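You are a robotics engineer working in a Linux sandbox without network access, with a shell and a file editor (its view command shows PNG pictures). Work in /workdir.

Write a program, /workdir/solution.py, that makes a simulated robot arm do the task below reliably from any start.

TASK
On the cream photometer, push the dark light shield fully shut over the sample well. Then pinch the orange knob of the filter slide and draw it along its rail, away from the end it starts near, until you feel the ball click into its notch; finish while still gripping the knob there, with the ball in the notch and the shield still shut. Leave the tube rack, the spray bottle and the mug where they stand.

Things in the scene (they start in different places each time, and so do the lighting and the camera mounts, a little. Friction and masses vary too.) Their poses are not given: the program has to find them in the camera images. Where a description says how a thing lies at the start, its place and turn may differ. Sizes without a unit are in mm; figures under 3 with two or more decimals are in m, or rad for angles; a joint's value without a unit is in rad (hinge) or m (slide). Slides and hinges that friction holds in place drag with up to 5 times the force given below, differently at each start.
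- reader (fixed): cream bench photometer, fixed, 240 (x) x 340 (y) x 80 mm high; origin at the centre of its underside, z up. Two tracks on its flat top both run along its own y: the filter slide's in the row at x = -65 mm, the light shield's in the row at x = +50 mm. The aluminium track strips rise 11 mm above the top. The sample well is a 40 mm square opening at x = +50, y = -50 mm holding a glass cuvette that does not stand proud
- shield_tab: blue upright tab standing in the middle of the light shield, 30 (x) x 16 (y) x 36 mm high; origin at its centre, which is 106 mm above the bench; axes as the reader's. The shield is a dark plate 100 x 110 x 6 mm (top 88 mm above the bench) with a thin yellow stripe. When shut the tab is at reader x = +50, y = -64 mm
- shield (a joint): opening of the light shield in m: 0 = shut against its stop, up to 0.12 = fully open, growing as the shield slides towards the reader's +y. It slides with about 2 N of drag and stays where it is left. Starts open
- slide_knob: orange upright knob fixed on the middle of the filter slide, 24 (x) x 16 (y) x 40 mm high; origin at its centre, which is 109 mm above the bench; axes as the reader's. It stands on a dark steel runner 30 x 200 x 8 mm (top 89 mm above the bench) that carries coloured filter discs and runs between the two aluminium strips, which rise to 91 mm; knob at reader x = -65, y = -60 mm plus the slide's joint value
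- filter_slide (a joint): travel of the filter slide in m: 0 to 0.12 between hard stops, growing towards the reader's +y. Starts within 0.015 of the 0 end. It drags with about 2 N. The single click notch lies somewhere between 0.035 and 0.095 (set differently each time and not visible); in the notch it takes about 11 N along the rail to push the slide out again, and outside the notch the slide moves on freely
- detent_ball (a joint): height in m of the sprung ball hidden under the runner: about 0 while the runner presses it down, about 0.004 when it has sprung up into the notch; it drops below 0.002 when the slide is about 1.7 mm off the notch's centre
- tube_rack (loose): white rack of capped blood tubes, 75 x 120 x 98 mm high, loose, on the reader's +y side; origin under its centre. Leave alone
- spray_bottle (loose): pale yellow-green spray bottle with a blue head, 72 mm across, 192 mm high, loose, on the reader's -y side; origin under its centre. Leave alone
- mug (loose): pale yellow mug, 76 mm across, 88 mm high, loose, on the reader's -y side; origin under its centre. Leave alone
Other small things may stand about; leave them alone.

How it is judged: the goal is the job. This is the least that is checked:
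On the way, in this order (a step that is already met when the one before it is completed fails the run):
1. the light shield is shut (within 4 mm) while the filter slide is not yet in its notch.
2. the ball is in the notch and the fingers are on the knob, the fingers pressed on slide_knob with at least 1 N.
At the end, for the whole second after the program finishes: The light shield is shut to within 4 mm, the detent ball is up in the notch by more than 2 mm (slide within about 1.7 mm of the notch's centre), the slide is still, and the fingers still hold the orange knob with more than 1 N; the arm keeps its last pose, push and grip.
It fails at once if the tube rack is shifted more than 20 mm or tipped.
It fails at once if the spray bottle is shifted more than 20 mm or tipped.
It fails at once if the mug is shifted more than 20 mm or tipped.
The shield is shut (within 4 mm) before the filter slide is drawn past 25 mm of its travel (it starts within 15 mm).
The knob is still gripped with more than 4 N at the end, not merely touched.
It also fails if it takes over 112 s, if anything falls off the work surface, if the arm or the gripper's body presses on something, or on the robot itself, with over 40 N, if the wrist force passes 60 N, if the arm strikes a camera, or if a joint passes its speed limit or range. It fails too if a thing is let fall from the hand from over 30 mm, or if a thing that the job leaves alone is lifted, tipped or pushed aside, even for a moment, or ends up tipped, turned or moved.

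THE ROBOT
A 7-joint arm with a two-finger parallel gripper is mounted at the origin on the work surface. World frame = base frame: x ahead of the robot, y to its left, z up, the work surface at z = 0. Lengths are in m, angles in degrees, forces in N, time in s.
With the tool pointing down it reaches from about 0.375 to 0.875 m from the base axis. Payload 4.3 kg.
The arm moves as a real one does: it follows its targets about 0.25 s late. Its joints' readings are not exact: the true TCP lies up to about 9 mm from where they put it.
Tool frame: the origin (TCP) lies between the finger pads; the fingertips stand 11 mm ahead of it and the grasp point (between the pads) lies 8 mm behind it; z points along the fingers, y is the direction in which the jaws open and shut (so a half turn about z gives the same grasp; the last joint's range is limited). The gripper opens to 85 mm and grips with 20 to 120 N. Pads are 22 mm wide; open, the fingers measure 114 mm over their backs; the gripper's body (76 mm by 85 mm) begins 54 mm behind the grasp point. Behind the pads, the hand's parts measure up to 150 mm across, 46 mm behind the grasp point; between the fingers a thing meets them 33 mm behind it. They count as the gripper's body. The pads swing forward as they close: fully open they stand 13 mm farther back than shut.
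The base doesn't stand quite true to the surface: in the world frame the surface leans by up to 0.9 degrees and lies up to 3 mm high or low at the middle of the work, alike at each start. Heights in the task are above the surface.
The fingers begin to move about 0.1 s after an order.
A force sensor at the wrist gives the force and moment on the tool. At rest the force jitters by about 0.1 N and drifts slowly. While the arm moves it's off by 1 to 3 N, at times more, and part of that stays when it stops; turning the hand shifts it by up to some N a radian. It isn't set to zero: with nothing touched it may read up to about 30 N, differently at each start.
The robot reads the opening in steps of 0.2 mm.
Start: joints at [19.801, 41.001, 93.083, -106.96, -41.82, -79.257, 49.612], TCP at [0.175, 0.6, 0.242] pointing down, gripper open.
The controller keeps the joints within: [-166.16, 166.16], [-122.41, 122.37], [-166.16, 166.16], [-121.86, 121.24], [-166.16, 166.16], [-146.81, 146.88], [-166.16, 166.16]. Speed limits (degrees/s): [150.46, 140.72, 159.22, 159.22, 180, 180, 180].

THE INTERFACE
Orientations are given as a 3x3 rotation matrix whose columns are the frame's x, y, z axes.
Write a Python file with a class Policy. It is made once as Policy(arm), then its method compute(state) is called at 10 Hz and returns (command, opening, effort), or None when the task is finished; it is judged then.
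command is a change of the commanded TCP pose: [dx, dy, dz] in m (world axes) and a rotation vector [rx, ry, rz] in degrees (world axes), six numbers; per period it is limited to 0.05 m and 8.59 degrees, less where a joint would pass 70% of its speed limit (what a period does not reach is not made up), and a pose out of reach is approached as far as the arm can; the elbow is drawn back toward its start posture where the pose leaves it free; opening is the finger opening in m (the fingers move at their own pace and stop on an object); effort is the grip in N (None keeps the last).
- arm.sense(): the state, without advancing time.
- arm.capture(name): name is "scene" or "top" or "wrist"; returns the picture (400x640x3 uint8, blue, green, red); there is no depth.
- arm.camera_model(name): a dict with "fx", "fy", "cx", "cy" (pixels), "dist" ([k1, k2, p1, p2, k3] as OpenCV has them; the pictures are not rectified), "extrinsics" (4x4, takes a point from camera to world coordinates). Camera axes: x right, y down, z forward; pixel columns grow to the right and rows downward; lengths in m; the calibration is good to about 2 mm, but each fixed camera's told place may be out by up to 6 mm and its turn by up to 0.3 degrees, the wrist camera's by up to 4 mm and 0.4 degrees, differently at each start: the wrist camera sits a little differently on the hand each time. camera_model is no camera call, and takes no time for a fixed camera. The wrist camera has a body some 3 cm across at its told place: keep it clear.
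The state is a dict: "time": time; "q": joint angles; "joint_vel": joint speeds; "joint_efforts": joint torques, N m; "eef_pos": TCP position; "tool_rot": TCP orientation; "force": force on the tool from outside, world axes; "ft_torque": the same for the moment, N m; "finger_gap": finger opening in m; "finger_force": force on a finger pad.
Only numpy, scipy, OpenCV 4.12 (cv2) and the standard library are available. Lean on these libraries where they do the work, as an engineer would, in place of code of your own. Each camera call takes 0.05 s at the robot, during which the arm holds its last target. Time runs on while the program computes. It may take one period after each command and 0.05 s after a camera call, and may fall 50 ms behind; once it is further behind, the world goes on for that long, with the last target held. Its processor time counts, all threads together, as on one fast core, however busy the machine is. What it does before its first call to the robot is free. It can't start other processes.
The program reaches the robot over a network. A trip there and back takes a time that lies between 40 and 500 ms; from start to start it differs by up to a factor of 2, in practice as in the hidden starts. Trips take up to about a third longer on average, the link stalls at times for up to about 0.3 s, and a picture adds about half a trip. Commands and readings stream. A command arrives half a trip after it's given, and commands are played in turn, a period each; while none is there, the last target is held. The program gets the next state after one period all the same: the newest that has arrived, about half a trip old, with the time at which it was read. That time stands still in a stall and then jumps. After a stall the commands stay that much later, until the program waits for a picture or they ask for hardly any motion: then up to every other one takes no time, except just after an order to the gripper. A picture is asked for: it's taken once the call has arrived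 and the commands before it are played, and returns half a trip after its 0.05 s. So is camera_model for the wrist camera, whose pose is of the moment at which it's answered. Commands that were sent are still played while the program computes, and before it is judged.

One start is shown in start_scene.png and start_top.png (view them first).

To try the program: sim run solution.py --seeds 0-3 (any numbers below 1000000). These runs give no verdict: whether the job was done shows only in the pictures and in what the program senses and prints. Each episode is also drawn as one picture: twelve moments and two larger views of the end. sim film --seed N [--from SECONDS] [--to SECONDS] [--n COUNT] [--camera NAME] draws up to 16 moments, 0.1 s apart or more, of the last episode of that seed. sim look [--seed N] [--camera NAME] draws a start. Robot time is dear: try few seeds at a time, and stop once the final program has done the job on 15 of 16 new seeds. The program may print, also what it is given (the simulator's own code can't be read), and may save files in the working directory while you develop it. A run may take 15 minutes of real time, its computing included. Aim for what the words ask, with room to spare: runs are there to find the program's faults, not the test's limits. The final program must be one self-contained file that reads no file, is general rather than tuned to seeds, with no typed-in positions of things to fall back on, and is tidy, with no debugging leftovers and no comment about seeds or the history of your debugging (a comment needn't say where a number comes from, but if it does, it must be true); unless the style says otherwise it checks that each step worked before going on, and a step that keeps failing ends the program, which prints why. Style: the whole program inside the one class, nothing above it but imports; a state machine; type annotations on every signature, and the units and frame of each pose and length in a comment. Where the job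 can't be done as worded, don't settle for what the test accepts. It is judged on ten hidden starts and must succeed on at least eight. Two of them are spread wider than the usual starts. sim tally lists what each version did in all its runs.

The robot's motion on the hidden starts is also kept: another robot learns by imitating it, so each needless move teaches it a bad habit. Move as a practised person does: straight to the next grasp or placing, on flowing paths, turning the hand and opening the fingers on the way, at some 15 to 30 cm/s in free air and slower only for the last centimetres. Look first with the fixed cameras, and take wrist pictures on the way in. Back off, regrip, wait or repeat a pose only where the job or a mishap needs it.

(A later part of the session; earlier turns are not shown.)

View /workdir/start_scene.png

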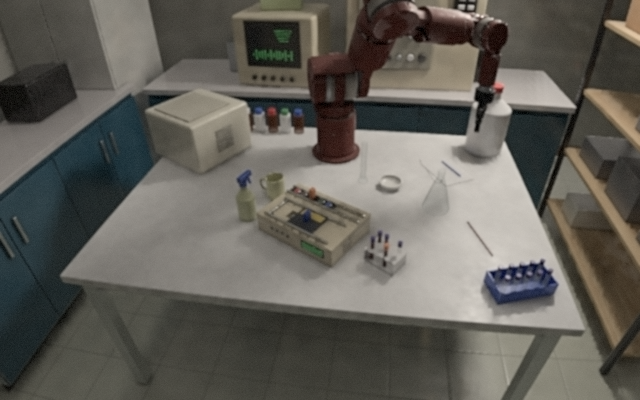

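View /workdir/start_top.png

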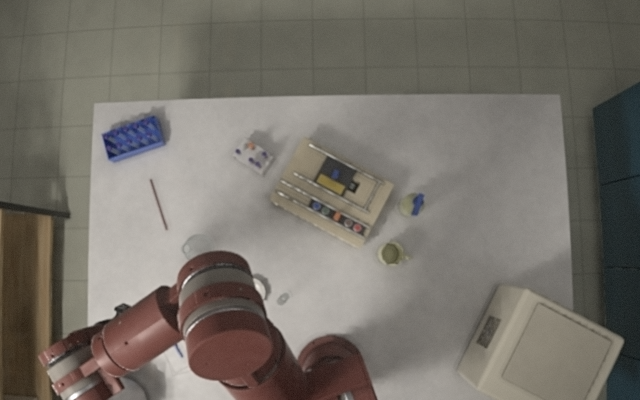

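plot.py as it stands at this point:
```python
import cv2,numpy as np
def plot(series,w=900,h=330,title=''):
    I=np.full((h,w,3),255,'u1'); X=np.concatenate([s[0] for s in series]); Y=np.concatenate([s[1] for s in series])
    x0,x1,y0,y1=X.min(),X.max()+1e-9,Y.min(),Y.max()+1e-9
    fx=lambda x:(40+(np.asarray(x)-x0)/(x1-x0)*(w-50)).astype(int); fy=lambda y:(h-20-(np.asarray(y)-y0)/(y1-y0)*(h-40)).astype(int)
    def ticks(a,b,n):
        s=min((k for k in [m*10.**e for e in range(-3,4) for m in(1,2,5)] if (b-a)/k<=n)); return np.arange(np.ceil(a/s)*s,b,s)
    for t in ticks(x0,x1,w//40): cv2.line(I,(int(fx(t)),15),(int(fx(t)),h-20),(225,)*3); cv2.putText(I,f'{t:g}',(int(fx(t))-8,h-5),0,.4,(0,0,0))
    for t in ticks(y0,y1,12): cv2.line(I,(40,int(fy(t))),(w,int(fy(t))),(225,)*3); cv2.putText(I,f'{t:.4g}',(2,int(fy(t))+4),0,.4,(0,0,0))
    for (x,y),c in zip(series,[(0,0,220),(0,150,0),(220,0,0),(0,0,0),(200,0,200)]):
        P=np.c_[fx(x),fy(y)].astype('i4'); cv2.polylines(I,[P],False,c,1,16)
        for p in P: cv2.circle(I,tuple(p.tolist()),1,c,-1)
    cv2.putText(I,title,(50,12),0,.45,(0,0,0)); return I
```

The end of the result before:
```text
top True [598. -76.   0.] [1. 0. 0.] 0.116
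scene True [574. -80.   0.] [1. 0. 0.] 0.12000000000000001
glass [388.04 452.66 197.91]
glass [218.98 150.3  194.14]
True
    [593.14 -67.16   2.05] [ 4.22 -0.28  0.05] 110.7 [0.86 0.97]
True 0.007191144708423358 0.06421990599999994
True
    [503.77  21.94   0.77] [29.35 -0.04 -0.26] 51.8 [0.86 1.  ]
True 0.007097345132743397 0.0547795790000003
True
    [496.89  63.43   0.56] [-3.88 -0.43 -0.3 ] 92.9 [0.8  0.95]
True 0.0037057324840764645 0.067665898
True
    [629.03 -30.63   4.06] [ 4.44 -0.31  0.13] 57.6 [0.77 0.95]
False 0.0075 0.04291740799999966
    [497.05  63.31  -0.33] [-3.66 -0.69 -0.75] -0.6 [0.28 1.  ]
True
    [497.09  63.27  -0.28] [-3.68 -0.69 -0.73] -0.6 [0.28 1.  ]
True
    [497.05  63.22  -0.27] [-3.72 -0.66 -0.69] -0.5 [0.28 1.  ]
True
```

```bash
cd /workdir; cat > wrap.txt <<'E'

Base=Policy
class Policy(Base):
    def __init__(s,arm):
        super().__init__(arm); s.log=[]; s.pics=[]; s.post=None; s.key=int(abs(s.now['force']).sum()*1000)
        np.set_printoptions(precision=2,suppress=True)
    def fit_edges(s,*a):
        r=super().fit_edges(*a); f=r[0]; s.pics.append((a[0].astype('u1'),a[1])); print('fit',f[:3]*1e3,np.degrees(f[3:6]),round(f[6]*1e3,1),np.array(r[1:])); return r
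    def audit(s):
        for n,v in((10,0),(20,.0005),(40,-.0005),(40,.0005),(5,0)):
            for i in range(n): yield np.r_[s.axes@[0,v,0],0,0,0],(0 if n==10 else .0157),20
    def compute(s,st):
        import pickle
        if s.post is None:
            o=s.origin; n=s.state.__name__; r=super().compute(st)
            if n=='push' and s.state.__name__=='reach': print('touch',(s.origin-o)@s.axes*1e3,'slide',round(s.slide*1e3,1))
            if r is None: s.post=s.audit(); print('done at',st['time'],'key',s.key,'drag',round(s.drag,1))
        if s.post is not None: r=next(s.post,None)
        s.log.append((st,s.target.copy(),s.state.__name__,s.eased_at))
        if r is None: pickle.dump((s.log,s.pics,s.origin,s.axes,s.tare,s.notch),open(f"data/run_{s.key}.pkl","wb"))
        return r
E
cat > t9.py <<'E'
from plot import *
import pickle,glob,os,sys
R=[]
for f in sorted(glob.glob('data/run_*'),key=os.path.getmtime)[-int(sys.argv[1]):]:
    log,p,o,A,tare,notch=pickle.load(open(f,'rb')); G=lambda k:np.array([l[0][k] for l in log]); ph=np.array([l[2] for l in log])
    t=G('time');F=(G('force')-tare)@A;P=(G('eef_pos')-o)@A*1e3;C=(np.array([l[1] for l in log])-o)@A*1e3; e=np.argmax(ph=='done')+10
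    m=(np.arange(len(t))<e)&(t>5); y=P[:,1]-P[e,1]; d=np.isin(ph,['draw','settle'])&(y>-12)
    v=np.linalg.norm(np.diff(P,axis=0),axis=1)/np.maximum(np.diff(t),.05)
    R.append(np.hstack([plot([(t[m],F[m,i]) for i in range(3)]+[(t[m],G('finger_force')[m]),(t[1:e],v[:e-1]/10)],w=1000,h=400,title=f),plot([(t[d],y[d]),(t[d],F[d,1]),(t[d],C[d,1]-P[e,1])],w=500,h=400,title='y,F,cmd'),plot([(y[e:],F[e:,1])],w=450,h=400,title='audit: F vs offset from final')]))
    print(f,{str(k):round(float(t[np.argmax(ph==k)]),1) for k in dict.fromkeys(ph)},'peak',np.linalg.norm(F[m],axis=1).max().round(1),'end',F[e].round(1),G('finger_force')[e].round(1),'drift',(P[e]-P[e-10]).round(2))
cv2.imwrite('m.png',np.vstack(R))
E
cat solution.py wrap.txt > dev.py; sim run dev.py --seeds 2,5,7; python3 t9.py 3
```

View /workdir/m.png

```text
seed 2: ran (33.93 s, 0.08 s of it while the program computed)
  peaks (forces smoothed over 0.04 s; joint_speed as a share of its limit): {'wrist_N': 37.28, 'joint_speed': 0.44}
  printed:
    fit [496.58  63.42  -0.1 ] [-3.73 -0.38 -0.27] 93.0 [0.86 0.95]
    touch [0.   2.54 0.  ] slide 3.0
    fit [497.23  63.5   -0.17] [-3.75 -0.64 -0.58] -0.4 [0.25 1.  ]
    Shield shut, knob held, slide in its notch at 77.2 mm.
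    done at 20.9167 key 12619 drag 4.0
seed 5: ran (28.58 s, 0.12 s of it while the program computed)
  peaks (forces smoothed over 0.04 s; joint_speed as a share of its limit): {'wrist_N': 32.86, 'joint_speed': 0.26}
  printed:
    fit [629.75 160.95  -0.93] [-12.1   -0.36  -0.04] 115.0 [0.81 1.  ]
    touch [0.   1.66 0.  ] slide -1.1
    fit [629.49 161.21   0.64] [-12.09  -0.62  -0.18] -0.4 [0.23 1.  ]
    Shield shut, knob held, slide in its notch at 57.1 mm.
    done at 15.65 key 11177 drag 5.9
seed 7: ran (35.52 s, 0.09 s of it while the program computed)
  peaks (forces smoothed over 0.04 s; joint_speed as a share of its limit): {'wrist_N': 28.21, 'joint_speed': 0.38}
  printed:
    fit [566.43  30.17   1.91] [-37.17  -0.27  -0.02] 80.3 [0.84 0.97]
    touch [ 0.  -1.3  0. ] slide 10.6
    fit [565.39  30.07   1.44] [-37.14  -0.54  -0.57] -0.8 [0.25 1.  ]
    Shield shut, knob held, slide in its notch at 87.1 mm.
    done at 22.5083 key 9073 drag 3.9
seed 2 drawn, picture: /workdir/pics/film_11_2.png
seed 5 drawn, picture: /workdir/pics/film_11_5.png
seed 7 drawn, picture: /workdir/pics/film_11_7.png
3 run
data/run_11177.pkl {'approach': 0.0, 'push': 3.5, 'reach': 7.5, 'pinch': 9.1, 'draw': 9.5, 'settle': 14.5, 'done': 15.7} peak 18.6 end [ -7.2 -11.   12.5] 22.8 drift [0.01 0.01 0.01]
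data/run_12619.pkl {'approach': 0.0, 'push': 3.6, 'reach': 8.0, 'pinch': 9.6, 'draw': 10.0, 'settle': 19.7, 'done': 20.9} peak 20.1 end [ -3.7 -11.1  -1.3] 22.7 drift [-0.    0.02 -0.01]
data/run_9073.pkl {'approach': 0.0, 'push': 4.0, 'reach': 8.1, 'pinch': 9.7, 'draw': 10.1, 'settle': 21.3, 'done': 22.5} peak 21.2 end [ 0.2 -7.5 10.8] 22.6 drift [-0.01 -0.   -0.01]
```

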